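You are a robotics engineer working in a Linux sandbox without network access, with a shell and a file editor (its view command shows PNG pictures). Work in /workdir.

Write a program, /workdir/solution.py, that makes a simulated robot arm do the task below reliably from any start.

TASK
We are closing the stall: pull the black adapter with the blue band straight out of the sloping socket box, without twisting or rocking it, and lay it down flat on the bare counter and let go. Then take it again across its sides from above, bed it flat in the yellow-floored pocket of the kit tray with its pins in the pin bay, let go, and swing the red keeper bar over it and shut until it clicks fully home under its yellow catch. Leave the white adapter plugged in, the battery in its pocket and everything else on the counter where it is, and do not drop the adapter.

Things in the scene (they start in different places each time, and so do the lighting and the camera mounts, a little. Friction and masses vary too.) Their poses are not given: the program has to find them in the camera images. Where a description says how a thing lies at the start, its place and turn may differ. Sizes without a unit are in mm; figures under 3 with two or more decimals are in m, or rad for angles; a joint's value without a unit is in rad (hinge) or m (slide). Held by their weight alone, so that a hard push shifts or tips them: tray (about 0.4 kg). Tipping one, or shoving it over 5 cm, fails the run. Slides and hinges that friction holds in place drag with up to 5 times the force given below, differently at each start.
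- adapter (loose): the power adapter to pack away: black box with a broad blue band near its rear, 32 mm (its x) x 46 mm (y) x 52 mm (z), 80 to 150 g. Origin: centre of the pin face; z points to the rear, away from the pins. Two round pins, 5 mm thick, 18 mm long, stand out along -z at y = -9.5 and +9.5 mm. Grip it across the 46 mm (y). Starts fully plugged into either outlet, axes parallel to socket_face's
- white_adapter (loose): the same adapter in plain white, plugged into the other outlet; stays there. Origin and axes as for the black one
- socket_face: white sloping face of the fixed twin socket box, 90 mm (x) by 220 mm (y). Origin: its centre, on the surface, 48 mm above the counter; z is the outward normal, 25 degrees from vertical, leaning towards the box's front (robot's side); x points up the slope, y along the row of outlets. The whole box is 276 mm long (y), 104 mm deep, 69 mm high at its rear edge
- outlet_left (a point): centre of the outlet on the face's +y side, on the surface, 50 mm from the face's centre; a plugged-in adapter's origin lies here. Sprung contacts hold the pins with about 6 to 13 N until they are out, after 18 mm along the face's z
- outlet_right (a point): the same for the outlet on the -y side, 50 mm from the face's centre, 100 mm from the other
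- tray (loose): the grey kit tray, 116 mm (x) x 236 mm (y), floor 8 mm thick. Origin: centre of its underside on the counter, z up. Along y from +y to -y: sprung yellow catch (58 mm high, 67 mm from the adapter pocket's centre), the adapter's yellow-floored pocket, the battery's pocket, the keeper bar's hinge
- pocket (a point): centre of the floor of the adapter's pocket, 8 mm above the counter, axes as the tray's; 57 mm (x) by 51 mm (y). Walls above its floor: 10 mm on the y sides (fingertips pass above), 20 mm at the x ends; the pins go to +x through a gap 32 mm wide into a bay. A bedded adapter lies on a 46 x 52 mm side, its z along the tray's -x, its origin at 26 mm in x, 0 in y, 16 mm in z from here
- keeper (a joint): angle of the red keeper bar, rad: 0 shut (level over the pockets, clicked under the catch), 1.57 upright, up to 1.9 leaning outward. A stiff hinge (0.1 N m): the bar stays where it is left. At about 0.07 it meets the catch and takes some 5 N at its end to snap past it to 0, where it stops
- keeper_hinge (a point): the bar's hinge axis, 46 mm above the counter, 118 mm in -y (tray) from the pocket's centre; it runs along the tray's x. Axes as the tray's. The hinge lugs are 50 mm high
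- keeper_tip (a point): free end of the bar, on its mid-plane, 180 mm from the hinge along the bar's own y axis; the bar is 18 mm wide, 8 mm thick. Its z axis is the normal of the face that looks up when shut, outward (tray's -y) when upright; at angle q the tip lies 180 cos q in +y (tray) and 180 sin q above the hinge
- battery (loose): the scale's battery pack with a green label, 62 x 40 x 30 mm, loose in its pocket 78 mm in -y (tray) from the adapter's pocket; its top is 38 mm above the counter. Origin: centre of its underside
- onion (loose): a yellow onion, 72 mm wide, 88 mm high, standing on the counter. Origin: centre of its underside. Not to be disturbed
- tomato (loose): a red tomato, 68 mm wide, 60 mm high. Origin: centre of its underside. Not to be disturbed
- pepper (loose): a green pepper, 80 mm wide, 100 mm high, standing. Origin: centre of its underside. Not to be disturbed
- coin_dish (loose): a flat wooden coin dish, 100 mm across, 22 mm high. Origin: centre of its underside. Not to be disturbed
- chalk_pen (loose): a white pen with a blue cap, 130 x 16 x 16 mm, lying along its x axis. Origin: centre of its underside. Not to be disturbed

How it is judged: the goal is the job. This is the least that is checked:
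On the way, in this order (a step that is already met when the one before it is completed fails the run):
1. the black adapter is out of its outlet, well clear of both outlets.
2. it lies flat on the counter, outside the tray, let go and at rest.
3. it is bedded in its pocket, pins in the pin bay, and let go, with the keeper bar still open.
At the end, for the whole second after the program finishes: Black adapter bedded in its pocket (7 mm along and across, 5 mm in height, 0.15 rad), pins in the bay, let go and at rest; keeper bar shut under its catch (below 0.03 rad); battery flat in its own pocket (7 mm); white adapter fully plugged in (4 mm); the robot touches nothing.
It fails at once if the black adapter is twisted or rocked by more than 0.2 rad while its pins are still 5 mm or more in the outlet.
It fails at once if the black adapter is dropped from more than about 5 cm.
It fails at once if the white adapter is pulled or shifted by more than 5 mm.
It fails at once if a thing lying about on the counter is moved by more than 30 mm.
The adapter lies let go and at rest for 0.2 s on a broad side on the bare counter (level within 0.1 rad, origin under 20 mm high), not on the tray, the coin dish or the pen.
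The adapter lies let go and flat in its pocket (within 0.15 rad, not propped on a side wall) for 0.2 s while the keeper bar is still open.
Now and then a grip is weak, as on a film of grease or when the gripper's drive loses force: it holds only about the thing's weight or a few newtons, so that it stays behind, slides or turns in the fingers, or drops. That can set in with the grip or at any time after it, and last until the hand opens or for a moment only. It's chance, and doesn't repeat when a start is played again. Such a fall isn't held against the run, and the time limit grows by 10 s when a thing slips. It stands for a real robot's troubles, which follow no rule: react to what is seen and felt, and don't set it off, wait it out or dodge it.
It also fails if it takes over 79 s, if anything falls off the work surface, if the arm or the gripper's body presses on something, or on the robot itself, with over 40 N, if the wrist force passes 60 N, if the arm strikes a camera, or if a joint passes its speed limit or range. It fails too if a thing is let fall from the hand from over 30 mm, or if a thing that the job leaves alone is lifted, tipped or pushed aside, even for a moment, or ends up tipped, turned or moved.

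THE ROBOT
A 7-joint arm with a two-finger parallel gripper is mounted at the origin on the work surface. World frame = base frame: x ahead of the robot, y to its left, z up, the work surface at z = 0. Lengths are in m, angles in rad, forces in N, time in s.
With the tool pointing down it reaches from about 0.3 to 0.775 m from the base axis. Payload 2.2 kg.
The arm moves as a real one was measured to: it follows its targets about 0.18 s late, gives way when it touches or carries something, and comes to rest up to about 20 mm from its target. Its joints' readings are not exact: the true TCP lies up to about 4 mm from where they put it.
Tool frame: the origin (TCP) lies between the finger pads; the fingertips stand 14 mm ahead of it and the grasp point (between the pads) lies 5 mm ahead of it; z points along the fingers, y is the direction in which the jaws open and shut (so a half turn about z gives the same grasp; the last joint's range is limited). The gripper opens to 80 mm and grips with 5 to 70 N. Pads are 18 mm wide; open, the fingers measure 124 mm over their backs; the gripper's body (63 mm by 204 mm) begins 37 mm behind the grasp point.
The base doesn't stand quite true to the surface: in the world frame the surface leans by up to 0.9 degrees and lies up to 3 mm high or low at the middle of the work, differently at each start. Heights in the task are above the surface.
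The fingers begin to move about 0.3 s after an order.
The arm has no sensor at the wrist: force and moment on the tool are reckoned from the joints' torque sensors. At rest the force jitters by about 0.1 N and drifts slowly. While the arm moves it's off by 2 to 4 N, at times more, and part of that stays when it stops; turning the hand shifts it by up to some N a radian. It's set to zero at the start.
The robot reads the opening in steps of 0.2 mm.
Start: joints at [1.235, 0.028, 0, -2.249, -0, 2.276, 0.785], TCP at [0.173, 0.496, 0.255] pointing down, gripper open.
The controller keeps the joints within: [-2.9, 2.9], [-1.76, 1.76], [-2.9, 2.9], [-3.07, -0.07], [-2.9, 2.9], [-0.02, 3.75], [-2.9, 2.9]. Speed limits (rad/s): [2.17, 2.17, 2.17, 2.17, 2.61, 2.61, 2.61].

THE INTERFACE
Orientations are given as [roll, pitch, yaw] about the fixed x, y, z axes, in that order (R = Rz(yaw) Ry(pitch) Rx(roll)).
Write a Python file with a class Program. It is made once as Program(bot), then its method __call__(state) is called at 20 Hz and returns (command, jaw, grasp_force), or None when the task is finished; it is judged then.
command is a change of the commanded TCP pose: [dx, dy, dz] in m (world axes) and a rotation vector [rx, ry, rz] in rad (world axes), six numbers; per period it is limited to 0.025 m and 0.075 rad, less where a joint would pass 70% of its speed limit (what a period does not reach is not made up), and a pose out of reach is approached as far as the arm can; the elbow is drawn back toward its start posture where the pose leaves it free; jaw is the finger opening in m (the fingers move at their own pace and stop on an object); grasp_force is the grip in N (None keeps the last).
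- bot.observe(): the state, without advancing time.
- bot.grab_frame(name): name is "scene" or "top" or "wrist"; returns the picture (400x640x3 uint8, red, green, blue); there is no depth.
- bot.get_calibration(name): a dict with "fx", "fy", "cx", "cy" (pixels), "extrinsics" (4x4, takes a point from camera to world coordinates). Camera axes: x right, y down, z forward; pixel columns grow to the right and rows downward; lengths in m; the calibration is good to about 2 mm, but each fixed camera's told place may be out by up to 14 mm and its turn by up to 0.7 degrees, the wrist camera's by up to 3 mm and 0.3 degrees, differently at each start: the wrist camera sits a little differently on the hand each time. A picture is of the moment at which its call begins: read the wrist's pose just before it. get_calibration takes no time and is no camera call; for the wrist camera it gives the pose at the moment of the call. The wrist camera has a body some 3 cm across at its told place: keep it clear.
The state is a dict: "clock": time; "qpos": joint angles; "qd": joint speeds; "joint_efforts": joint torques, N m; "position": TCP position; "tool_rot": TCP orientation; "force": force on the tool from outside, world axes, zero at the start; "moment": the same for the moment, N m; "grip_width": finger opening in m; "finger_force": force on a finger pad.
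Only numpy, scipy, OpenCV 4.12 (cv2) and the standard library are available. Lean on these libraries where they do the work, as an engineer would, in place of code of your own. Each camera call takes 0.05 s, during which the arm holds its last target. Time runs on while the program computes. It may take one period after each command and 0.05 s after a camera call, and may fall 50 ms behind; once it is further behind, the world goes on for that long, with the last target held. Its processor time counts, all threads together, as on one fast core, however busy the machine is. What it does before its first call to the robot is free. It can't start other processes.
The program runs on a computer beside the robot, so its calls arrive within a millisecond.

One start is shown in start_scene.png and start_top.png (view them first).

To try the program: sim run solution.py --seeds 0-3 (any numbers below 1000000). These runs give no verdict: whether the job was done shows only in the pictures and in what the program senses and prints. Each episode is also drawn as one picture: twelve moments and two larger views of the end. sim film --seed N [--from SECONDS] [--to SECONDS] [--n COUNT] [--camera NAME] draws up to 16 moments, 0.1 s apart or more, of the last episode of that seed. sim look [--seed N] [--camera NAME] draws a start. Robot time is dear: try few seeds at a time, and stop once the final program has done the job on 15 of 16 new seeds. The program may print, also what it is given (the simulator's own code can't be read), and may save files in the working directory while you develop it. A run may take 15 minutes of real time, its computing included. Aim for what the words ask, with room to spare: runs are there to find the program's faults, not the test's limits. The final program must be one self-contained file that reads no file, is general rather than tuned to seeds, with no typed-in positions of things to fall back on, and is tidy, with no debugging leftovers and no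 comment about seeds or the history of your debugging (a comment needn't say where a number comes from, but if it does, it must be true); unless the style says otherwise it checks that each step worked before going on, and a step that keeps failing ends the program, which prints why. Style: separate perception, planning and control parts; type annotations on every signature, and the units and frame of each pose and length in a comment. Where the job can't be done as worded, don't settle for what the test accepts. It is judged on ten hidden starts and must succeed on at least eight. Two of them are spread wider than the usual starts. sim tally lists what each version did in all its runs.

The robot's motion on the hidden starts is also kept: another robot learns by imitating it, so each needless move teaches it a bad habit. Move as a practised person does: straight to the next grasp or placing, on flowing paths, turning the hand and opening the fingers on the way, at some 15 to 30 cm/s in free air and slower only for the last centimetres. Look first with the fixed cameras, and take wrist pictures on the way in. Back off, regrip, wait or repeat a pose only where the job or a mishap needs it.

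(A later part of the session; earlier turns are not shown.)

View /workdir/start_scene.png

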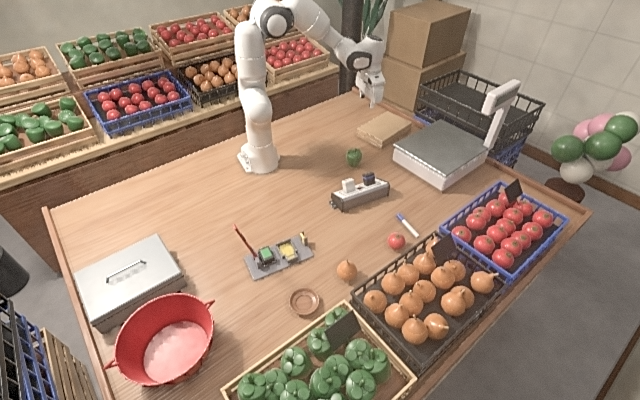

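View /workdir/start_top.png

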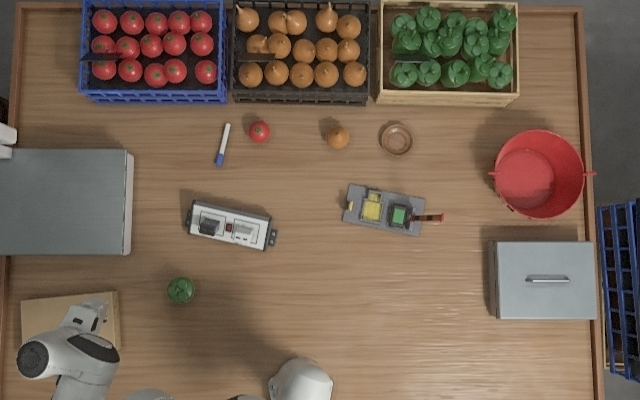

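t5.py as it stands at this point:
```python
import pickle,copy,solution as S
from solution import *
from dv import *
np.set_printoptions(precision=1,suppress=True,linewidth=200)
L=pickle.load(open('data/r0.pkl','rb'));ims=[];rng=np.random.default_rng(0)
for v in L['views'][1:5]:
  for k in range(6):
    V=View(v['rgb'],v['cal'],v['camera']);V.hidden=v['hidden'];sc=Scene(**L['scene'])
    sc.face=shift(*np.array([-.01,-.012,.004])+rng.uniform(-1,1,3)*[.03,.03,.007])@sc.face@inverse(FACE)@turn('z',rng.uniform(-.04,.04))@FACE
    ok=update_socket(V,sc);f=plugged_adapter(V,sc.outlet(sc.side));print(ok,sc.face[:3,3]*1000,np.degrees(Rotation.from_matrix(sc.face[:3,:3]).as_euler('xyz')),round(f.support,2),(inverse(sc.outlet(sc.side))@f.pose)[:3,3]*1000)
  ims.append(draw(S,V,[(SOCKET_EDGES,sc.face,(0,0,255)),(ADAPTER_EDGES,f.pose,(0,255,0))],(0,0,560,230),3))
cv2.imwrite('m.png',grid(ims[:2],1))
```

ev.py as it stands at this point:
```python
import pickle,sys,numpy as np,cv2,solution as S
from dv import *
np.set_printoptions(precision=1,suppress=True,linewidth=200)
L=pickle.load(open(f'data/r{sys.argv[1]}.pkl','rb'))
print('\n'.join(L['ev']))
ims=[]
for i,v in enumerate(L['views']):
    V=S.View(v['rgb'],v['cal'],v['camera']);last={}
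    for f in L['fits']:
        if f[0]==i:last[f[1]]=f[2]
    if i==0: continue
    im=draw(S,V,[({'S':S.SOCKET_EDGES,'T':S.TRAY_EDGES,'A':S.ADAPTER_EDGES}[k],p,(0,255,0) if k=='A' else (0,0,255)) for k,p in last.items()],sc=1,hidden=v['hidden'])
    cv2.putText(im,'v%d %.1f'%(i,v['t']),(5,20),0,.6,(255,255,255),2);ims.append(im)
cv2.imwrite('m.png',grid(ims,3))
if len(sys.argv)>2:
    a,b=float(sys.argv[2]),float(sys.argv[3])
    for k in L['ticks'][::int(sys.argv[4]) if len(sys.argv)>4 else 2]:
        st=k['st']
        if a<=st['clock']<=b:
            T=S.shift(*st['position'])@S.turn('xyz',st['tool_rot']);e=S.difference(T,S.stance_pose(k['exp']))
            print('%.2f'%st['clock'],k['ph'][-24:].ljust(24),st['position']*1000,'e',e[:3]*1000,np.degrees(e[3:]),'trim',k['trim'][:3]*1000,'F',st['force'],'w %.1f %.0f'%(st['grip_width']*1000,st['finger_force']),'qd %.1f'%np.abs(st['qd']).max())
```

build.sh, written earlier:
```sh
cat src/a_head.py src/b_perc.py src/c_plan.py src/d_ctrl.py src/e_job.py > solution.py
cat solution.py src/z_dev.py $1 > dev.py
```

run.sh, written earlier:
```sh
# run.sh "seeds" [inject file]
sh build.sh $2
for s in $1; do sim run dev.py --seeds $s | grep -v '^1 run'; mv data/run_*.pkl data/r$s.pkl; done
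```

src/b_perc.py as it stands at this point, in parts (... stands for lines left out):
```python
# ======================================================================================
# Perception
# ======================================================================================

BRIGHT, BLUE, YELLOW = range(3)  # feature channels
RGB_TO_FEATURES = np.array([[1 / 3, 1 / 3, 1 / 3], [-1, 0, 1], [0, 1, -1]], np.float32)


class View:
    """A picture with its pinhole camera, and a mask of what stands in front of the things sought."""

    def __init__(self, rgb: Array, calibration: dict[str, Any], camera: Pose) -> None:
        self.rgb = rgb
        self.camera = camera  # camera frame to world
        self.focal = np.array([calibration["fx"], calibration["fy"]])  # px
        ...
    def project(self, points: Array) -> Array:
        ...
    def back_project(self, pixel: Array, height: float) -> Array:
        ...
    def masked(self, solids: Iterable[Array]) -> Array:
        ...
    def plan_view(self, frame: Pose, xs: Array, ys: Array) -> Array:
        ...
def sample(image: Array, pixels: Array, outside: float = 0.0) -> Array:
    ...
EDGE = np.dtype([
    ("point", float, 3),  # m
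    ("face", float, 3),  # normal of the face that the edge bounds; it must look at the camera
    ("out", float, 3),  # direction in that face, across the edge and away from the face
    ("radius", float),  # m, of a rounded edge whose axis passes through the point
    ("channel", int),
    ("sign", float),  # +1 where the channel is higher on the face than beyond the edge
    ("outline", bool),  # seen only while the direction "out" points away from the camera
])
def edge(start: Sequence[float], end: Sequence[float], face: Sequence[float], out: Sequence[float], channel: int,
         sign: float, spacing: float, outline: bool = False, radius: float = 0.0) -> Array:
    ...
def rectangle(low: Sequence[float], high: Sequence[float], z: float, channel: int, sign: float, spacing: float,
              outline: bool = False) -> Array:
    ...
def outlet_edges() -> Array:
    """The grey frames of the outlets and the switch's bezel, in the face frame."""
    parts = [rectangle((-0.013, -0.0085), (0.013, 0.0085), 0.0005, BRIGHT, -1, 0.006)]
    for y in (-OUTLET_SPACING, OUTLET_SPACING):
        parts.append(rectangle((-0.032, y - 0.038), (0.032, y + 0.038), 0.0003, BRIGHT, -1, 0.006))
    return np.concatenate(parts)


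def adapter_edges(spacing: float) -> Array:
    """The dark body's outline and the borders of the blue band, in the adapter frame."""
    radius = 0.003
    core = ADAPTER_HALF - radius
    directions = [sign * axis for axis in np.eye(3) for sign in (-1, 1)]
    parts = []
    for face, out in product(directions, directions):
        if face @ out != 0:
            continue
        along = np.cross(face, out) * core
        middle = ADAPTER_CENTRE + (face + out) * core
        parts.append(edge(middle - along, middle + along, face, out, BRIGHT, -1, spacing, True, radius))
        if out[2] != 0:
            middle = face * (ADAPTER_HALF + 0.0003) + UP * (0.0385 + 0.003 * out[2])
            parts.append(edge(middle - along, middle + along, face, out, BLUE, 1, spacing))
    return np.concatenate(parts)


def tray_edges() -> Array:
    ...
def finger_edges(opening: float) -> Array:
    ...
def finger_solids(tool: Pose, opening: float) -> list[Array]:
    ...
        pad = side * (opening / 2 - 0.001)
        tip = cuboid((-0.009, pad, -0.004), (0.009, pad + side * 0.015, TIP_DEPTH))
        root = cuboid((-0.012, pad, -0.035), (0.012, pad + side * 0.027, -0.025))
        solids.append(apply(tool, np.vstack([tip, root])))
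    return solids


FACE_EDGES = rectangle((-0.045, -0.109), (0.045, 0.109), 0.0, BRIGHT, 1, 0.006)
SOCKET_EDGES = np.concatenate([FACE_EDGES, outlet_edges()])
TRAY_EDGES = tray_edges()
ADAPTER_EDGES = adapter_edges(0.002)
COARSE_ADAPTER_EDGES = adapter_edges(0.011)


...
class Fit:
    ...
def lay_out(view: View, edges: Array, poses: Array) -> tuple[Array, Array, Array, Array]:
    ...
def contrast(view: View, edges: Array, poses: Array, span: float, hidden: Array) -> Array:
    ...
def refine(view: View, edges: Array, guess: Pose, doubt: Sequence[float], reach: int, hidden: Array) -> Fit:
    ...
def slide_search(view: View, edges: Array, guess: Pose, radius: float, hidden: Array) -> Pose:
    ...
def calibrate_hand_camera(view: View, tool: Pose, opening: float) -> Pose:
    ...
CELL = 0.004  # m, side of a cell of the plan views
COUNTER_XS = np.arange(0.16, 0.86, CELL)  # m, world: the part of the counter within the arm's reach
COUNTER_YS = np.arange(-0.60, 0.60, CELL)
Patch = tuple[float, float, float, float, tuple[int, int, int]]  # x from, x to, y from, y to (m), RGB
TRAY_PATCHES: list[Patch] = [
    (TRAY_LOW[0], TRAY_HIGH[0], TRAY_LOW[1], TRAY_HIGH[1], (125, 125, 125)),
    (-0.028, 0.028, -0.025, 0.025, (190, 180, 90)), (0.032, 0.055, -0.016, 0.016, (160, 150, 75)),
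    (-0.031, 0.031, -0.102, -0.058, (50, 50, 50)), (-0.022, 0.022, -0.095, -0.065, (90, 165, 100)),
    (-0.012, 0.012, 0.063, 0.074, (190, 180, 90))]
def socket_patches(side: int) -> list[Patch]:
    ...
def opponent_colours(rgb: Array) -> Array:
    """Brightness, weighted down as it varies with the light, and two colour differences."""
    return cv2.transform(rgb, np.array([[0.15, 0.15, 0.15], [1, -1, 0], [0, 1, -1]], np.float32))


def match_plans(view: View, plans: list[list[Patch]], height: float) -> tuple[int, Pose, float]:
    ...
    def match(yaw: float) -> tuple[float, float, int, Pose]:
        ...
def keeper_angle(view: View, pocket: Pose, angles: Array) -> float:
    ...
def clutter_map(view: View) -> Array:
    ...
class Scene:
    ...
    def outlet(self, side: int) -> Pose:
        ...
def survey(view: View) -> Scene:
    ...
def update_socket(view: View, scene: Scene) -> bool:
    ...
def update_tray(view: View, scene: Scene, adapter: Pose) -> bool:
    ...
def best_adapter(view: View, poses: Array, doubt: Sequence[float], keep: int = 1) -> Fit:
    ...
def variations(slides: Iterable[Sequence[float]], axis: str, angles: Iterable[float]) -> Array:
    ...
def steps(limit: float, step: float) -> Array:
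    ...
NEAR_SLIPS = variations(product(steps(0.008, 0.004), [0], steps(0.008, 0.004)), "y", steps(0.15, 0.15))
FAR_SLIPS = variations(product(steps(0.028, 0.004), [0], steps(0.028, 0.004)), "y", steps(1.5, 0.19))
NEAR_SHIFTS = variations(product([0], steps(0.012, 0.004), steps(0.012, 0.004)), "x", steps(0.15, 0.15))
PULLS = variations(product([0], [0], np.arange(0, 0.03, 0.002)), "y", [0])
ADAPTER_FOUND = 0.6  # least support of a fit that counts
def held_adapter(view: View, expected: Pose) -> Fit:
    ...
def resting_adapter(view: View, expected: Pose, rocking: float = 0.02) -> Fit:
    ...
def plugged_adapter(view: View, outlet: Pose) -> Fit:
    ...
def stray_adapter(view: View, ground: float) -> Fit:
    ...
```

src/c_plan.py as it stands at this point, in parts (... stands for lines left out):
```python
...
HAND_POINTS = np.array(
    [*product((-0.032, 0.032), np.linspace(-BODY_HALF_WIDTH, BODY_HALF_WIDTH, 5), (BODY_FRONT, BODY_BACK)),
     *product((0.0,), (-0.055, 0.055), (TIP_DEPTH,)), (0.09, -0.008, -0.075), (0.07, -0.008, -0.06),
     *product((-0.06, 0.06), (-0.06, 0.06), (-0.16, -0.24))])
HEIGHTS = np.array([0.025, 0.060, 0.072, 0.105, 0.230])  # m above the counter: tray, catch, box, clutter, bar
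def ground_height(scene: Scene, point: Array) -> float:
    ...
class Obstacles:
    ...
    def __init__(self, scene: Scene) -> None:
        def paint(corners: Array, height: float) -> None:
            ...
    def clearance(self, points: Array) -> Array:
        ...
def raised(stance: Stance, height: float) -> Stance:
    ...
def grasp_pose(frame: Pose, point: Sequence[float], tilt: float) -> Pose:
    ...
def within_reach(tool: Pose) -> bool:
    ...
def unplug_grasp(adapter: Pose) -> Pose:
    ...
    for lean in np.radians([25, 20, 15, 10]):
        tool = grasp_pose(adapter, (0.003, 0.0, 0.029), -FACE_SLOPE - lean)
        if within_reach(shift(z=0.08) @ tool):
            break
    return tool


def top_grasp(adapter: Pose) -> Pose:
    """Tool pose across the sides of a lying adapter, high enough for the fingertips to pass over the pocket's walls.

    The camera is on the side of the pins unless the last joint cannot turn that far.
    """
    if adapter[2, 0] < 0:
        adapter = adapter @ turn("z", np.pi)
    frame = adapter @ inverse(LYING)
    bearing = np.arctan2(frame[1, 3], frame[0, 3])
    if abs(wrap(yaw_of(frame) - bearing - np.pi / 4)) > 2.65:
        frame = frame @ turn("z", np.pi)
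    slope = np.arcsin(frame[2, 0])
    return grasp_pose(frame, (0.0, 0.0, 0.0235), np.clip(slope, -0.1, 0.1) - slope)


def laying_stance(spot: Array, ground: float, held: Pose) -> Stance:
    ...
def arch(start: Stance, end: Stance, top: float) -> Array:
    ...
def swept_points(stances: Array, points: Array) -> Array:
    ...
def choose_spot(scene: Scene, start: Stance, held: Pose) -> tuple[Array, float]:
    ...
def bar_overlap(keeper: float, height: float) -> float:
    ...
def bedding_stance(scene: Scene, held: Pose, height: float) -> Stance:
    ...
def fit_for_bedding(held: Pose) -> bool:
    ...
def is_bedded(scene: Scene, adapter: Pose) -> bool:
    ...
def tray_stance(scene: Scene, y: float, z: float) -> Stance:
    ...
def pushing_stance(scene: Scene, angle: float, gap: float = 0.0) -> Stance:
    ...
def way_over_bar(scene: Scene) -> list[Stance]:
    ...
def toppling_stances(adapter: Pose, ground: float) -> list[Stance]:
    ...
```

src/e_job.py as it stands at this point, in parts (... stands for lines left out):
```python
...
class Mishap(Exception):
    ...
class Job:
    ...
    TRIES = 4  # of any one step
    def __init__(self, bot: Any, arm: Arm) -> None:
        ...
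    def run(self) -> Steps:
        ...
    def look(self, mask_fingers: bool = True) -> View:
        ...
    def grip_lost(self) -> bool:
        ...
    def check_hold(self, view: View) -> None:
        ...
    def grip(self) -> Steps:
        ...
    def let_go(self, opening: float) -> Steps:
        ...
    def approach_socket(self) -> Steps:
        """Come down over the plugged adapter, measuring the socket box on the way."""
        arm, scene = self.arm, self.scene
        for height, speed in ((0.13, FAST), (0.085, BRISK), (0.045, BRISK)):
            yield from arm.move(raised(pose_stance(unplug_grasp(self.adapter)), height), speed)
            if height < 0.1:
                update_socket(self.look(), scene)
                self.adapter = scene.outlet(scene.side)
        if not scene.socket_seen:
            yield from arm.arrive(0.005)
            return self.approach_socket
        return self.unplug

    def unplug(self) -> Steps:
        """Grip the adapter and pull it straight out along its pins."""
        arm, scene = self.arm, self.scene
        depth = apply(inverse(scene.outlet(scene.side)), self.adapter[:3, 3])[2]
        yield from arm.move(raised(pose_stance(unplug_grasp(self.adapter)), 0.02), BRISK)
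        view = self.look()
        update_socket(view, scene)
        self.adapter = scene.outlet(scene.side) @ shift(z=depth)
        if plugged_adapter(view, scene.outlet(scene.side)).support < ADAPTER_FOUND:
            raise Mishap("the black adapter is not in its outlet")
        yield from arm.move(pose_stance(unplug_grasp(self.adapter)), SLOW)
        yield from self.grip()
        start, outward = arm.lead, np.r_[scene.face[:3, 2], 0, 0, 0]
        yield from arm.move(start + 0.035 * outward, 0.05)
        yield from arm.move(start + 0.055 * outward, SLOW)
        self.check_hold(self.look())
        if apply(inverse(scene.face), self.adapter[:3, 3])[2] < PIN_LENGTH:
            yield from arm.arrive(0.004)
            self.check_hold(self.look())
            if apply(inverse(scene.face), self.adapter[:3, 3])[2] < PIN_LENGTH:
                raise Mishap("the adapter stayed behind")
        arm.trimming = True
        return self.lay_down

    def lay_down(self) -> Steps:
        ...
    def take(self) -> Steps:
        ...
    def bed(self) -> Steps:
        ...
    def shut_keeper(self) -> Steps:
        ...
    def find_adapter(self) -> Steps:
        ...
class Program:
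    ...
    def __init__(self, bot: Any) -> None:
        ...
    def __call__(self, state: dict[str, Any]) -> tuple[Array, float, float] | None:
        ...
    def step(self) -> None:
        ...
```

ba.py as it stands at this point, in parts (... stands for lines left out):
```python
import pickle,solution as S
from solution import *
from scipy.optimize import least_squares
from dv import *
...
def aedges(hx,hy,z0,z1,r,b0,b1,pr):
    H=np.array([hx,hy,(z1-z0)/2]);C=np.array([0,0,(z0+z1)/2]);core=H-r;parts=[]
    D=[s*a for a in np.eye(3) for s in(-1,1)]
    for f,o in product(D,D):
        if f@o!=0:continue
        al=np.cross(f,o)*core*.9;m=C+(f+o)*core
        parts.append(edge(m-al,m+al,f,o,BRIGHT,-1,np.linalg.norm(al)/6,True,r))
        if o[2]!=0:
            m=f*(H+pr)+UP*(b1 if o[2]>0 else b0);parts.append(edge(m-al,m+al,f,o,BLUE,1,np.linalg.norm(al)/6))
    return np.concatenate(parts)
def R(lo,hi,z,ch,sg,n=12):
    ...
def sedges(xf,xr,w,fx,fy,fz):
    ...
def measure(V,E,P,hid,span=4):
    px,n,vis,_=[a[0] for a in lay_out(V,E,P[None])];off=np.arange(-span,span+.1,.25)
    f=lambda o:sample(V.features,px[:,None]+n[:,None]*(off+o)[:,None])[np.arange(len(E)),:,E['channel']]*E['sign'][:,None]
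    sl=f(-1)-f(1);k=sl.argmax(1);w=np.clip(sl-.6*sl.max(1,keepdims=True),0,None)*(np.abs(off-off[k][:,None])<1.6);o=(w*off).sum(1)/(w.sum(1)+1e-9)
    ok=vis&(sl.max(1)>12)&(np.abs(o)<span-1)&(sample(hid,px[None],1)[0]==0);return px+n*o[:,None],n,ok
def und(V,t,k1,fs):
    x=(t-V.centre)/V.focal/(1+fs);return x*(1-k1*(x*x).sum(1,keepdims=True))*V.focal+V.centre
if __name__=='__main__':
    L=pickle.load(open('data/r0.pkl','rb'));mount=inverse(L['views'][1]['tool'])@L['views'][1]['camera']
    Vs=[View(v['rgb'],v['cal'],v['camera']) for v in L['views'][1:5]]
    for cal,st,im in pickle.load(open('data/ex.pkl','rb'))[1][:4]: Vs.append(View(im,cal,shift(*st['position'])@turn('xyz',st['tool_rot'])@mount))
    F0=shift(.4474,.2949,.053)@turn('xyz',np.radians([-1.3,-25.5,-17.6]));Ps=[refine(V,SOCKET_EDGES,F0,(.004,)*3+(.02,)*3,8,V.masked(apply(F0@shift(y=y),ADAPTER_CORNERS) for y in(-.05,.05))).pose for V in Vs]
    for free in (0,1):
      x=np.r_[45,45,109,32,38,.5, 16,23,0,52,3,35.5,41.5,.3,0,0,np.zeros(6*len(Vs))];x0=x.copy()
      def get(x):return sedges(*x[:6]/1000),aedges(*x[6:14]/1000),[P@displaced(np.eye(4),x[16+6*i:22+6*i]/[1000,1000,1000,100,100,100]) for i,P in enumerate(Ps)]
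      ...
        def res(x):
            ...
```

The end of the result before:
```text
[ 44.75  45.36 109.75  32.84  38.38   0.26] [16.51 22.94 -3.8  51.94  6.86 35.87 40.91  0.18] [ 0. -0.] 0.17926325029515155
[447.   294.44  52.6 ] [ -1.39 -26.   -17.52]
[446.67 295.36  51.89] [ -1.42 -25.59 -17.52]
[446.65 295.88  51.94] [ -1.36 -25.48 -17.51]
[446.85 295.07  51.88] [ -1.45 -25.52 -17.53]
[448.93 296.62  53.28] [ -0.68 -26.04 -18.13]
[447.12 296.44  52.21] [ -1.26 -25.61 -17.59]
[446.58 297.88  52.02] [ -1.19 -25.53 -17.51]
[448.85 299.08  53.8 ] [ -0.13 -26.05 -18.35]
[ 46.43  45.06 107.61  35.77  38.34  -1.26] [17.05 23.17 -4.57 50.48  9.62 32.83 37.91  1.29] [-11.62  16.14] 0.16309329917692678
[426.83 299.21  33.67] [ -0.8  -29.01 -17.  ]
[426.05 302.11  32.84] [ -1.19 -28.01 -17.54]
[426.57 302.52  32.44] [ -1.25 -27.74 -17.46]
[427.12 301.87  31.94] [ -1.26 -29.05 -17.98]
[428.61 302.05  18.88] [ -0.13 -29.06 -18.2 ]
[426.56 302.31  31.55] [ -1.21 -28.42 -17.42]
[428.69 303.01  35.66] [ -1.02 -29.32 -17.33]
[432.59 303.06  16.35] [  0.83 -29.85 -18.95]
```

```bash
cd /workdir; python3 - <<'E'
p=open('src/b_perc.py').read()
p=p.replace("(-0.045, -0.109), (0.045, 0.109)","(-0.045, -0.110), (0.045, 0.110)").replace("(-0.032, y - 0.038), (0.032, y + 0.038)","(-0.0328, y - 0.0384), (0.0328, y + 0.0384)").replace("radius = 0.003","radius = 0.0045").replace("(0.0385 + 0.003 * out[2])","(0.0385 + 0.0025 * out[2])")
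open('src/b_perc.py','w').write(p)
p=open('src/c_plan.py').read()
p=p.replace('''def top_grasp(''','''def way_in(adapter: Pose, height: float) -> Stance:
    """Stance on the way to the unplugging grasp, height (m) above it, with the socket box in the wrist camera's view."""
    stance = pose_stance(unplug_grasp(adapter))
    return stance + height * np.array([0.15 * np.cos(stance[3]), 0.15 * np.sin(stance[3]), 1, 0, 1.3, 0])


def top_grasp(''')
open('src/c_plan.py','w').write(p)
p=open('src/e_job.py').read()
p=p.replace("raised(pose_stance(unplug_grasp(self.adapter)), height)","way_in(self.adapter, height)").replace("raised(pose_stance(unplug_grasp(self.adapter)), 0.02)","way_in(self.adapter, 0.02)")
open('src/e_job.py','w').write(p)
E
sh build.sh; python3 t5.py;  sh run.sh 0; python3 ev.py 0 0 40 3
```

View /workdir/m.png

```text
True [447.3 294.3  52.4] [ -1.3 -25.4 -17.8] 0.73 [-2.  -0.5 -1.4]
True [447.4 294.2  52.6] [ -1.2 -25.3 -17.7] 0.7 [-2.  -0.5 -1.3]
True [447.5 294.3  52.6] [ -1.2 -25.3 -17.8] 0.72 [-2.  -0.2 -1.3]
True [447.5 294.2  52.6] [ -1.2 -25.3 -17.8] 0.73 [-2.1 -0.5 -1.4]
True [447.4 294.3  52.5] [ -1.2 -25.3 -17.7] 0.72 [-2.1 -0.5 -1.4]
True [447.5 294.2  52.7] [ -1.1 -25.3 -17.7] 0.73 [-2.2 -0.1 -1.3]
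True [448.2 294.4  55.4] [  1.4 -25.8 -19.7] 0.88 [-2.   1.2 -1.3]
True [446.7 295.4  51.7] [ -1.4 -25.5 -17.5] 0.96 [-2.1  0.2 -0.8]
True [446.7 295.4  51.6] [ -1.4 -25.4 -17.5] 0.94 [-2.1  0.2 -0.8]
True [446.7 295.4  51.7] [ -1.4 -25.5 -17.5] 0.94 [-2.1  0.2 -0.8]
True [446.7 295.4  51.7] [ -1.4 -25.4 -17.5] 0.95 [-2.1  0.2 -0.8]
True [446.7 295.4  51.6] [ -1.4 -25.4 -17.5] 0.95 [-2.1  0.2 -0.8]
True [446.7 295.8  51.8] [ -1.3 -25.4 -17.6] 0.96 [-1.7  0.3 -0.8]
True [446.7 295.8  51.8] [ -1.3 -25.4 -17.6] 0.96 [-1.7  0.3 -0.8]
True [446.7 295.8  51.8] [ -1.3 -25.4 -17.6] 0.96 [-1.7  0.2 -0.8]
True [446.6 295.8  51.7] [ -1.3 -25.4 -17.6] 0.96 [-1.6  0.3 -0.8]
True [446.6 295.8  51.7] [ -1.2 -25.4 -17.6] 0.96 [-1.6  0.3 -0.8]
True [446.7 295.8  51.8] [ -1.2 -25.4 -17.6] 0.96 [-1.7  0.3 -0.8]
True [446.8 295.   51.6] [ -1.3 -25.4 -17.6] 0.96 [-1.6  0.5 -0.9]
False [453.4 325.6  58.3] [ -0.  -25.  -18.5] 0.15 [ 0.7  1.4 30.1]
True [446.8 295.   51.6] [ -1.3 -25.4 -17.6] 0.97 [-2.3  0.2 -1.4]
True [450.3 293.2  58.1] [  1.9 -25.3 -18.3] 0.65 [-1.6  1.5 -1. ]
True [450.4 293.1  58.2] [  1.9 -25.3 -18.2] 0.63 [-1.8  1.5 -0.9]
True [450.3 293.1  58.1] [  1.9 -25.4 -18.2] 0.63 [-1.7  1.5 -0.9]
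seed 0: ran (12.31 s, 0.26 s of it while the program computed)
  peaks (forces smoothed over 0.04 s; joint_speed as a share of its limit): {'wrist_N': 7.17, 'joint_speed': 0.8}
  printed:
    10.8 s, take: the adapter is not lying where it was left
    Stopped: lost.
seed 0 drawn, picture: /workdir/pics/film_21_0.png
0.05 v0 keeper_angle 11ms 1.4699999999999982
0.00 == ['approach_socket']
2.06 v1 update_socket 23ms True sup 0.97 n 154 [447.7 296.8  52.5] [ -0.8 -25.4 -18. ]
2.31 v2 update_socket 0ms True sup 0.99 n 153 [447.4 297.4  52.2] [ -1.  -25.5 -17.7]
2.31 == ['unplug']
2.46 v3 update_socket 0ms True sup 0.98 n 138 [447.2 297.6  52.3] [ -1.  -25.5 -17.7]
2.46 v3 plugged_adapter 4ms sup 0.82 n 113 [419.5 254.3  74.6] zaxis [-0.415  0.145  0.898]
5.41 v4 held_adapter 4ms sup 0.91 n 40 [-1.   0.3  7.7] zaxis [-0.688 -0.003 -0.725]
5.41 v4 choose_spot 7ms (array([ 0.41865672, -0.03356417,  1.22      ]), 0.1743527460054199)
5.41 == ['lay_down']
8.21 v5 held_adapter 2ms sup 0.84 n 38 [-1.9  0.3  9.8] zaxis [-0.734 -0.006 -0.68 ]
10.61 == ['take']
10.81 v6 resting_adapter 3ms sup 0.47 n 65 [425.4 -31.5  20.3] zaxis [-0.326 -0.945  0.011]
10.81 == []
0.00 roach_socket/move/follow [172.8 495.2 252.1] e [-1.4  1.2  0.2] [ 0.1 -0.   0.4] trim [-0. -0. -0.] F [0. 0. 0.] w 80.6 0 qd 0.0
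0.51 roach_socket/move/follow [173.1 494.8 251.8] e [-15.7  13.3   2.2] [ 0.8 -0.3  5. ] trim [ 0. -0.  0.] F [-0.6  0.4  0.3] w 80.6 0 qd 0.1
0.66 roach_socket/move/follow [180.4 487.7 247.2] e [-1.4  0.2 -3.5] [-0.2  0.  -0.5] trim [ 0.9 -0.3  1.3] F [-1.4  1.5  1. ] w 80.6 0 qd 0.4
0.81 roach_socket/move/follow [204.6 467.7 238.7] e [-2.3  1.7 -8.2] [-0.5 -0.1 -0. ] trim [ 2.1 -1.1  4.9] F [-0.7  1.6 -0.8] w 74.5 0 qd 0.5
0.96 roach_socket/move/follow [239.6 441.4 233.9] e [ 3.5  0.3 -8.7] [-0.7 -0.3  0.4] trim [ 0.7 -1.3  8.8] F [ 1.9  0.  -2.1] w 74.0 0 qd 0.4
1.11 roach_socket/move/follow [272.  415.3 234. ] e [ 6.7 -0.9 -4.2] [-0.4 -0.4  0.3] trim [-2.3 -0.9 10.7] F [ 2.8 -0.7 -2.6] w 74.0 0 qd 0.5
1.26 roach_socket/move/follow [298.9 390.8 234.4] e [ 4.4 -0.4  0.6] [-0.1 -0.4  0.3] trim [-4.3 -0.7 10.4] F [ 4.3 -2.1 -0.4] w 74.0 0 qd 0.5
1.41 roach_socket/move/follow [323.6 366.1 233.2] e [-0.1 -0.2  3.8] [ 0.3 -0.6  0.2] trim [-4.3 -0.6  8.9] F [ 3.8 -0.5 -2.5] w 74.0 0 qd 0.4
1.56 roach_socket/move/follow [348.8 339.9 231.6] e [-4.1 -1.4  6.6] [ 0.7 -0.8  0.2] trim [-2.6 -0.1  5.9] F [ 3.3 -3.2 -1.6] w 74.0 0 qd 0.4
1.71 roach_socket/move/follow [375.6 312.9 226.6] e [-6.5 -3.4  6. ] [ 0.9 -0.8  0. ] trim [0.3 1.4 3.3] F [ 3.8 -4.8 -2.5] w 74.0 0 qd 0.4
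1.86 roach_socket/move/follow [405.9 288.6 220.2] e [-5.4 -2.7  4. ] [ 0.7 -0.7 -0. ] trim [2.7 2.7 1.6] F [ 5.3 -6.4 -2.3] w 74.0 0 qd 0.4
2.01 roach_socket/move/follow [435.  267.2 211.8] e [-3.  -1.2  0.7] [ 0.4 -0.4  0.4] trim [3.8 3.3 1. ] F [ 5.3 -6.6 -2.9] w 74.0 0 qd 0.4
2.21 roach_socket/move/follow [450.7 251.5 187.2] e [  1.6  -6.6 -10. ] [-0.4  0.5 -0.4] trim [3.  6.  2.9] F [ 5.4 -7.7 -2.6] w 74.0 0 qd 0.3
2.41 unplug/move/follow       [438.9 255.9 154.5] e [ -6.3  -1.9 -13.6] [-1.3  1.9 -0.6] trim [4.5 7.4 6.2] F [ 4.1 -8.4 -4.9] w 74.0 0 qd 0.3
2.61 unplug/move/follow       [431.2 257.6 129.6] e [ -4.4   4.7 -10.5] [-1.3  1.6 -0.2] trim [6.2 4.9 9.5] F [ 5.9 -8.7 -3.1] w 74.0 0 qd 0.2
2.76 unplug/grip/arrive/until [430.5 256.2 113.5] e [1.9 4.8 1.7] [-0.5  0.3 -0.1] trim [5.6 2.9 9.2] F [ 5.3 -8.8 -3.7] w 74.0 0 qd 0.2
2.91 unplug/grip/arrive/until [430.5 254.2 101.1] e [4.3 1.9 4.4] [ 0.  -0.3 -0.2] trim [3.6 2.  7.3] F [ 5.6 -9.1 -3.2] w 74.0 0 qd 0.2
3.06 unplug/grip/arrive/until [429.2 253.3  93.4] e [4.3 0.5 5.5] [ 0.2 -0.4 -0.2] trim [1.8 1.9 5. ] F [ 7.1 -8.  -3.8] w 74.0 0 qd 0.1
3.21 unplug/grip/arrive/until [427.9 254.1  90.4] e [3.4 1.2 5.2] [ 0.4 -0.3 -0.3] trim [0.3 1.4 2.8] F [ 7.  -9.1 -4. ] w 74.0 0 qd 0.1
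3.36 unplug/grip/arrive/until [427.  255.7  89.8] e [2.6 2.8 4.7] [ 0.7 -0.2 -0.2] trim [-0.8  0.2  0.8] F [ 6.5 -9.5 -3.6] w 74.0 0 qd 0.1
3.51 unplug/grip/arrive/until [426.3 256.4  88.7] e [1.9 3.4 3.6] [ 0.9 -0.  -0.3] trim [-1.6 -1.3 -0.8] F [ 5.9 -8.8 -3.3] w 74.0 0 qd 0.1
3.66 unplug/grip/close/until  [425.4 255.9  86.7] e [1.  3.  1.6] [ 1.   0.1 -0.4] trim [-2.  -2.2 -1.3] F [ 5.8 -8.7 -3.8] w 74.0 0 qd 0.1
3.81 unplug/grip/close/until  [424.7 254.8  85.1] e [ 0.3  1.9 -0.1] [ 0.9  0.2 -0.2] trim [-2.  -2.2 -1.3] F [ 5.5 -8.3 -4.1] w 74.0 0 qd 0.1
3.96 unplug/grip/close/until  [424.6 254.5  84.6] e [ 0.1  1.5 -0.5] [ 1.   0.2 -0.1] trim [-2.  -2.2 -1.3] F [ 5.3 -8.1 -3.7] w 74.0 0 qd 0.1
4.11 unplug/grip/close/until  [424.7 254.4  84.6] e [ 0.3  1.5 -0.6] [1.1 0.1 0.1] trim [-2.  -2.2 -1.3] F [ 5.2 -7.8 -3.7] w 63.1 0 qd 0.1
4.26 unplug/grip/close/until  [424.8 254.4  84.5] e [ 0.4  1.4 -0.6] [1.2 0.1 0.2] trim [-2.  -2.2 -1.3] F [ 5.5 -7.8 -3.7] w 48.4 0 qd 0.1
4.41 unplug/move/follow       [424.8 254.3  84.5] e [ 0.4  1.3 -0.6] [1.3 0.2 0.3] trim [-2.  -2.2 -1.3] F [ 5.1 -7.7 -2.6] w 45.9 50 qd 0.1
4.56 unplug/move/follow       [424.8 254.2  84.5] e [ 0.4  1.3 -0.6] [1.4 0.2 0.4] trim [-2.  -2.2 -1.3] F [ 5.4 -7.7 -2.5] w 45.9 50 qd 0.1
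4.71 unplug/move/follow       [424.7 254.3  84.5] e [ 0.7  1.2 -1.6] [1.4 0.3 0.4] trim [-2.  -2.2 -1.3] F [ 7.7 -6.9 -4.7] w 45.9 50 qd 0.1
4.86 unplug/move/follow       [424.4 254.5  84.8] e [ 2.5  0.6 -6. ] [1.  0.2 0.3] trim [-2.  -2.2 -1.3] F [ 8.9 -8.3 -7.6] w 45.9 50 qd 0.1
5.01 unplug/move/follow       [423.4 254.6  86.5] e [  4.6  -0.4 -11. ] [0.6 0.1 0.5] trim [-2.  -2.2 -1.3] F [ 8.3 -8.9 -9.2] w 45.9 50 qd 0.1
5.16 unplug/move/follow       [421.1 255.1  91.2] e [  5.3  -0.9 -13.1] [ 0.4 -0.1  0.5] trim [-2.  -2.2 -1.3] F [  7.3 -10.1  -9.3] w 45.9 50 qd 0.1
5.31 unplug/move/follow       [416.7 256.8  98. ] e [  3.9  -0.4 -13.1] [ 0.4 -0.1  0.6] trim [-2.  -2.2 -1.3] F [ 5.9 -9.2 -7.2] w 45.9 50 qd 0.2
5.51 lay_down/follow          [407.6 261.3 111.2] e [-1.7  2.8 -7.4] [0.6 0.3 0.8] trim [-2.1 -3.   3.4] F [ 5.  -9.1 -7. ] w 45.9 50 qd 0.2
5.66 lay_down/follow          [404.7 261.2 122.3] e [ 0.5  1.3 -8.9] [ 0.4 -0.   1. ] trim [-1.8 -3.9  6.4] F [ 4.4 -8.4 -7.7] w 45.9 50 qd 0.3
5.81 lay_down/follow          [406.5 253.8 141. ] e [ 3.9 -2.  -4.2] [-0.  -0.1  0.7] trim [-3.6 -3.2  8.7] F [ 4.7 -5.7 -7.4] w 45.9 50 qd 0.6
5.96 lay_down/follow          [406.6 239.5 162.7] e [ 3.6 -2.   1.2] [-0.3  0.2 -0.6] trim [-5.3 -2.4  8. ] F [ 6.6 -7.  -4.2] w 45.9 50 qd 0.7
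6.11 lay_down/follow          [402.1 215.  173.1] e [-2.4  1.8  2.4] [-0.2  0.2 -0.5] trim [-4.4 -3.4  6.7] F [ 5.1 -2.1 -4.1] w 45.9 50 qd 0.8
6.26 lay_down/follow          [400.1 178.2 171.7] e [-6.  -1.3 -2.3] [ 0.1  0.3 -0.1] trim [-1.7 -3.   7.5] F [ 5.5 -4.1 -3.7] w 45.9 50 qd 1.1
6.41 lay_down/follow          [401.3 140.1 167.8] e [-6.4 -5.6 -6.6] [0.4 0.5 0.3] trim [ 1.1 -0.5 10.4] F [ 5.4 -3.7 -1.5] w 45.9 50 qd 1.4
6.56 lay_down/follow          [404.2 106.5 167.8] e [-5.2 -5.6 -6.5] [0.  0.5 0.8] trim [ 3.3  2.  13.3] F [ 3.4 -2.  -1.4] w 45.9 50 qd 1.7
6.71 lay_down/follow          [406.9  77.5 170.4] e [-4.1 -1.3 -2.7] [-0.8  1.1 -0.4] trim [ 5.1  2.8 14.5] F [ 4.5 -0.1 -0.7] w 45.9 50 qd 1.9
6.86 lay_down/follow          [410.1  57.1 173. ] e [-2.3  7.   2.7] [-1.8  1.9 -1.9] trim [ 6.2  0.1 13.4] F [ 2.2  0.4 -0.6] w 45.9 50 qd 1.8
7.01 lay_down/follow          [412.7  40.7 171.3] e [-0.7 11.5  6.8] [-2.3  2.3 -2.9] trim [ 6.3 -4.9 10.4] F [ 2.2 -0.2  0.5] w 45.9 50 qd 1.8
7.16 lay_down/follow          [412.   25.  165.6] e [-2.2 10.9  7.3] [-2.6  2.2 -2.9] trim [ 7.3 -9.6  7.3] F [1.6 0.3 2.2] w 45.9 50 qd 1.7
7.31 lay_down/follow          [415.8   9.6 162.8] e [1.1 7.7 9.7] [-2.5  1.4 -2.3] trim [  7.1 -13.    3.2] F [ 2.7 -0.5  0.8] w 45.9 50 qd 1.5
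7.46 lay_down/follow          [419.3  -4.8 158.6] e [ 4.1  2.  11.4] [-2.   0.5 -1.8] trim [  5.2 -13.8  -1.8] F [ 3.  -1.6  1.5] w 45.9 50 qd 1.3
7.61 lay_down/follow          [417.3 -13.4 149.1] e [ 1.8 -1.4  8.9] [-0.8  0.6 -1.3] trim [  4.2 -13.1  -5.7] F [ 3.7 -0.3  2.9] w 45.9 50 qd 1.0
7.76 lay_down/follow          [413.  -15.1 137.1] e [-2.7  1.4  4. ] [ 0.7  0.9 -0.9] trim [  5.4 -13.5  -7.5] F [ 3.3 -0.   2.8] w 45.9 50 qd 0.8
7.91 lay_down/follow          [411.6 -14.4 125.8] e [-4.4  7.1  0.9] [1.3 1.1 0.4] trim [  7.3 -16.5  -7.9] F [ 2.8 -0.1  4.2] w 45.9 50 qd 0.7
8.06 lay_down/follow          [412.9 -17.  114.8] e [-3.3 10.5  0.6] [1.7 1.3 1.1] trim [  8.8 -21.2  -8.1] F [1.8 0.5 4.7] w 45.9 50 qd 0.7
8.21 lay_down/move/follow     [415.7 -25.6 101.5] e [-0.7  6.2  2.2] [1.4 1.1 0.7] trim [  9.1 -24.   -9.1] F [-0.1 -0.6  5.9] w 45.9 50 qd 0.7
8.41 lay_down/arrive/until    [417.9 -34.9  78.5] e [ 1.4 -0.5 -1.7] [2.1 0.4 1. ] trim [  8.5 -24.  -10.6] F [-1.9 -0.7  6.7] w 45.9 50 qd 0.7
8.56 lay_down/arrive/until    [417.6 -42.   55. ] e [ 0.9 -4.4  2.2] [ 0.8  0.7 -1.1] trim [  8.  -22.2 -11.7] F [-0.6 -0.7  5.3] w 45.9 50 qd 0.6
8.71 y_down/touch_down/follow [414.1 -42.7  36.7] e [-2.5 -4.4 -4.8] [ 1.3  0.7 -1.4] trim [  9.  -20.   -9.4] F [-1.4 -2.3  4.2] w 45.9 50 qd 0.3
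8.86 y_down/touch_down/follow [414.6 -35.5  32.8] e [-2.   2.9 -6.2] [ 1.1  0.3 -0.2] trim [ 10.  -21.1  -6.6] F [-1.  -1.8  4.6] w 45.9 50 qd 0.1
9.01 y_down/touch_down/follow [416.3 -31.8  32.9] e [-0.3  6.6 -4.9] [ 0.5 -0.2  0.9] trim [ 10.1 -24.2  -4.4] F [-2.5 -2.3  4.2] w 45.9 50 qd 0.1
9.16 y_down/touch_down/follow [417.4 -33.1  33. ] e [ 0.9  5.3 -1.6] [-0.2 -0.7  1.4] trim [ 10.1 -24.2  -4.4] F [-2.7 -1.6  4. ] w 45.9 50 qd 0.1
9.31 y_down/touch_down/follow [417.1 -35.2  31.8] e [0.5 3.2 1. ] [-0.6 -0.9  1.5] trim [ 10.1 -24.2  -4.4] F [-2.3 -1.2  5.1] w 45.9 50 qd 0.1
9.46 own/let_go/release/until [416.1 -36.8  29.7] e [-0.5  1.6  2.6] [-0.8 -1.   1.7] trim [ 10.1 -24.2  -4.4] F [-3.3 -1.5 12.7] w 45.9 50 qd 0.1
9.61 own/let_go/release/until [416.5 -36.5  29.8] e [-0.1  2.   6.5] [-0.8 -1.1  1.9] trim [ 10.1 -24.2  -4.4] F [-2.5 -2.2  8.8] w 45.9 50 qd 0.0
9.76 own/let_go/release/until [416.7 -36.3  30. ] e [0.6 0.5 0.3] [-0.9 -1.1  2. ] trim [ 10.1 -24.2  -4.4] F [-2.5 -2.   6.3] w 45.9 50 qd 0.0
9.91 lay_down/follow          [416.9 -36.2  30.1] e [0.8 0.7 0.4] [-0.9 -1.2  2.1] trim [  9.8 -24.4  -4.6] F [-2.1 -2.   5.7] w 56.5 0 qd 0.0
10.06 lay_down/follow          [417.3 -36.7  30.1] e [1.2 0.1 0.3] [-0.8 -0.6  1.3] trim [  9.3 -24.6  -4.7] F [-2.3 -1.1  5.6] w 71.1 0 qd 0.3
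10.21 lay_down/follow          [418.5 -41.3  31. ] e [ 2.3 -4.8 -3.5] [ 0.6 -0.3 -1.3] trim [  8.3 -22.7  -3.2] F [-1.3 -0.6  3.9] w 73.8 0 qd 0.4
10.36 lay_down/follow          [418.  -46.5  38.1] e [  1.5 -10.8  -8.9] [ 2.5 -1.1 -2.7] trim [  7.6 -17.9   0.6] F [-0.7 -2.2  4.3] w 74.0 0 qd 0.9
10.51 lay_down/follow          [416.1 -43.9  44.8] e [ -0.9  -9.3 -11.3] [ 2.3 -0.8 -1.9] trim [  8.  -13.7   5.4] F [-0.7  0.1  1.6] w 74.0 0 qd 1.6
10.66 take/move/follow         [418.4 -36.2  54.7] e [ 0.9 -2.6 -6.3] [ 2.4 -1.7 -0.6] trim [  7.8 -12.6   8.4] F [ 0.2 -0.7  1.1] w 74.0 0 qd 1.7
10.81                          [421.1 -31.3  65.5] e [3.2 1.4 0.3] [ 3.5 -3.8  0.2] trim [  6.7 -12.8   8.4] F [-1.1 -0.1  1.6] w 74.0 0 qd 1.5
```

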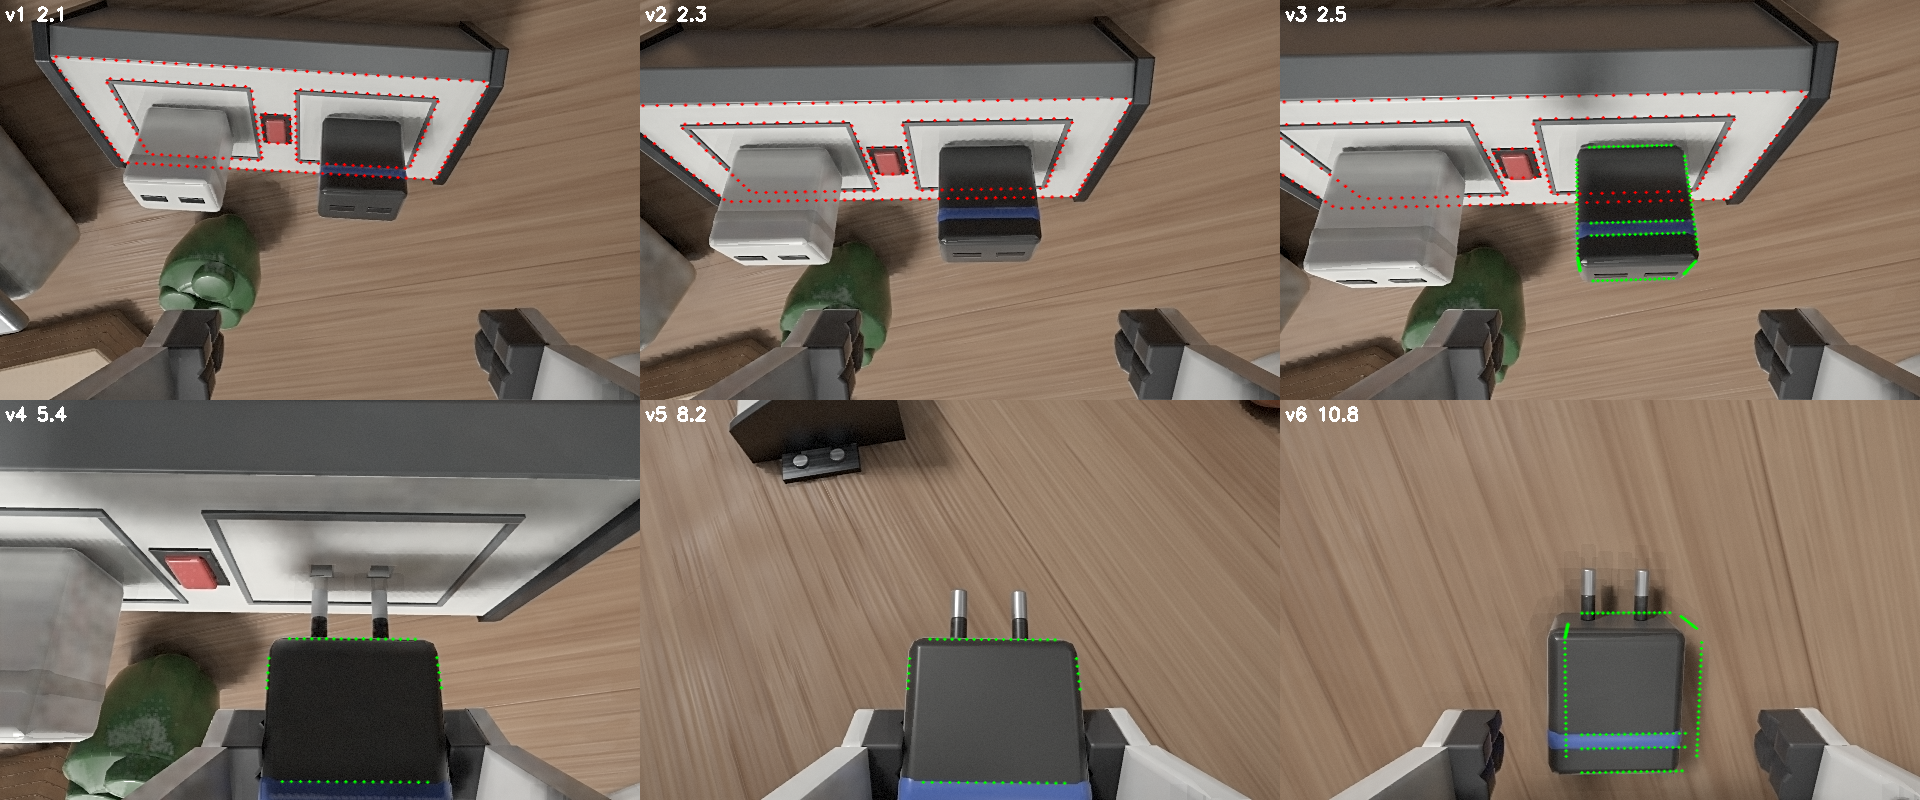

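```bash
cd /workdir; python3 - <<'E'
p=open('src/b_perc.py').read()
p=p.replace("BRIGHT, BLUE, YELLOW = range(3)  # feature channels","BRIGHT, BLUE, YELLOW, WARM = range(4)  # feature channels; the adapter is less WARM than wood even where it shines").replace("[0, 1, -1]], np.float32)\n\n\nclass View","[0, 1, -1], [2, 0, -1]], np.float32)\n\n\nclass View")
p=p.replace("face, out, BRIGHT, -1, spacing, True, radius","face, out, WARM, -1, spacing, True, radius")
open('src/b_perc.py','w').write(p)
E
sh build.sh; sed -i 's/f,o,BRIGHT,-1,np.linalg.norm(al)\/6,True/f,o,WARM,-1,np.linalg.norm(al)\/6,True/' ba.py
cat > ba2.py <<'E'
from ba import *
L=pickle.load(open('data/r0.pkl','rb'))
def mk(v):
    V=View(v['rgb'],v['cal'],v['camera']);V.hidden=v['hidden'];return V
Vs=[mk(v) for v in L['views']]
A={f[0]:f[2] for f in L['fits'] if f[1]=='A'};F={f[0]:f[2] for f in L['fits'] if f[1]=='S'}
f=resting_adapter(Vs[6],A[6]);print(f);A[6]=f.pose
for i in(1,2,3):A[i]=F[i]@shift(y=-.05)
for fixed in (0,1):
  x=np.r_[16,23,0,52,4.5,36,41,.3,np.zeros(18)];x0=x.copy()
  def get(x):return aedges(*x[:8]/1000),[A[i] for i in(1,2,3)]+[A[i]@displaced(np.eye(4),x[8+6*k:14+6*k]/[1000,1000,1000,100,100,100]) for k,i in enumerate((4,5,6))]
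  for it in range(3):
    ae,P=get(x);M=[measure(V,ae,p,V.hidden,5) for V,p in zip(Vs[1:],P)]
    def res(x):
        ae,P=get(x);return np.r_[np.concatenate([((lay_out(V,ae,p[None])[0][0]-t)*n).sum(1)[ok] for V,p,(t,n,ok) in zip(Vs[1:],P,M)]),(x-x0)*np.r_[[.1+30*fixed]*4,[.1]*4,[.5]*18]]
    r=least_squares(res,x,loss='soft_l1',f_scale=.5,max_nfev=10);x=r.x
  print(x,np.median(np.abs(r.fun)))
ae,P=get(x)
cv2.imwrite('m.png',grid([draw(S,Vs[3],[(ae,P[2],(0,255,0))],(250,130,450,300),4),draw(S,Vs[5],[(ae,P[4],(0,255,0))],(250,180,450,350),4),draw(S,Vs[6],[(ae,P[5],(0,255,0))],(240,150,440,320),4),draw(S,Vs[6],[(ae,P[5],(0,255,0))],(240,230,440,400),4)],2))
for i,k,pts in((5,4,[(958,617),(958,590),(1019,618),(1019,591)]),(6,5,[(1588,595),(1588,569),(1641,596),(1641,570)])):
    for u,v in pts:
        uv=np.array([u%640,v%400]);C=inverse(P[k])@Vs[i].camera;d=C[:3,:3]@np.r_[(uv-Vs[i].centre)/Vs[i].focal,1];print((C[:3,3]+d*(.0025-C[0,3])/d[0])*1000)
E
python3 ba2.py
```

View /workdir/m.png

```text
Fit(pose=array([[ 0.  , -0.94, -0.34,  0.43],
       [ 0.02,  0.34, -0.94, -0.01],
       [ 1.  , -0.  ,  0.02,  0.02],
       [ 0.  ,  0.  ,  0.  ,  1.  ]]), support=0.8260869565217391, count=114)
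[16.03 22.85  0.01 52.34  6.33 35.87 40.97  0.09  2.09 -0.08  0.18 -1.51 -0.22 -0.28  1.9  -0.05  0.31 -1.2   1.62  0.3   2.13  0.18 -1.06  0.27  1.06  0.25] 0.22949241165237017
[16.   22.88  0.01 52.07  6.08 35.83 40.93  0.03  1.88 -0.09  0.18 -1.44 -0.41 -0.19  1.8  -0.02  0.3  -1.2   1.23  0.26  1.82  0.14 -0.83  0.22  1.52  0.38] 0.25024164298744944
[ 2.5   9.71 -9.69]
[  2.5    9.88 -18.97]
[ 2.5  -9.22 -9.68]
[  2.5   -9.67 -18.95]
[ 2.5   9.51 -8.77]
[  2.5    9.62 -17.92]
[ 2.5  -9.25 -8.62]
[  2.5   -8.98 -17.82]
```

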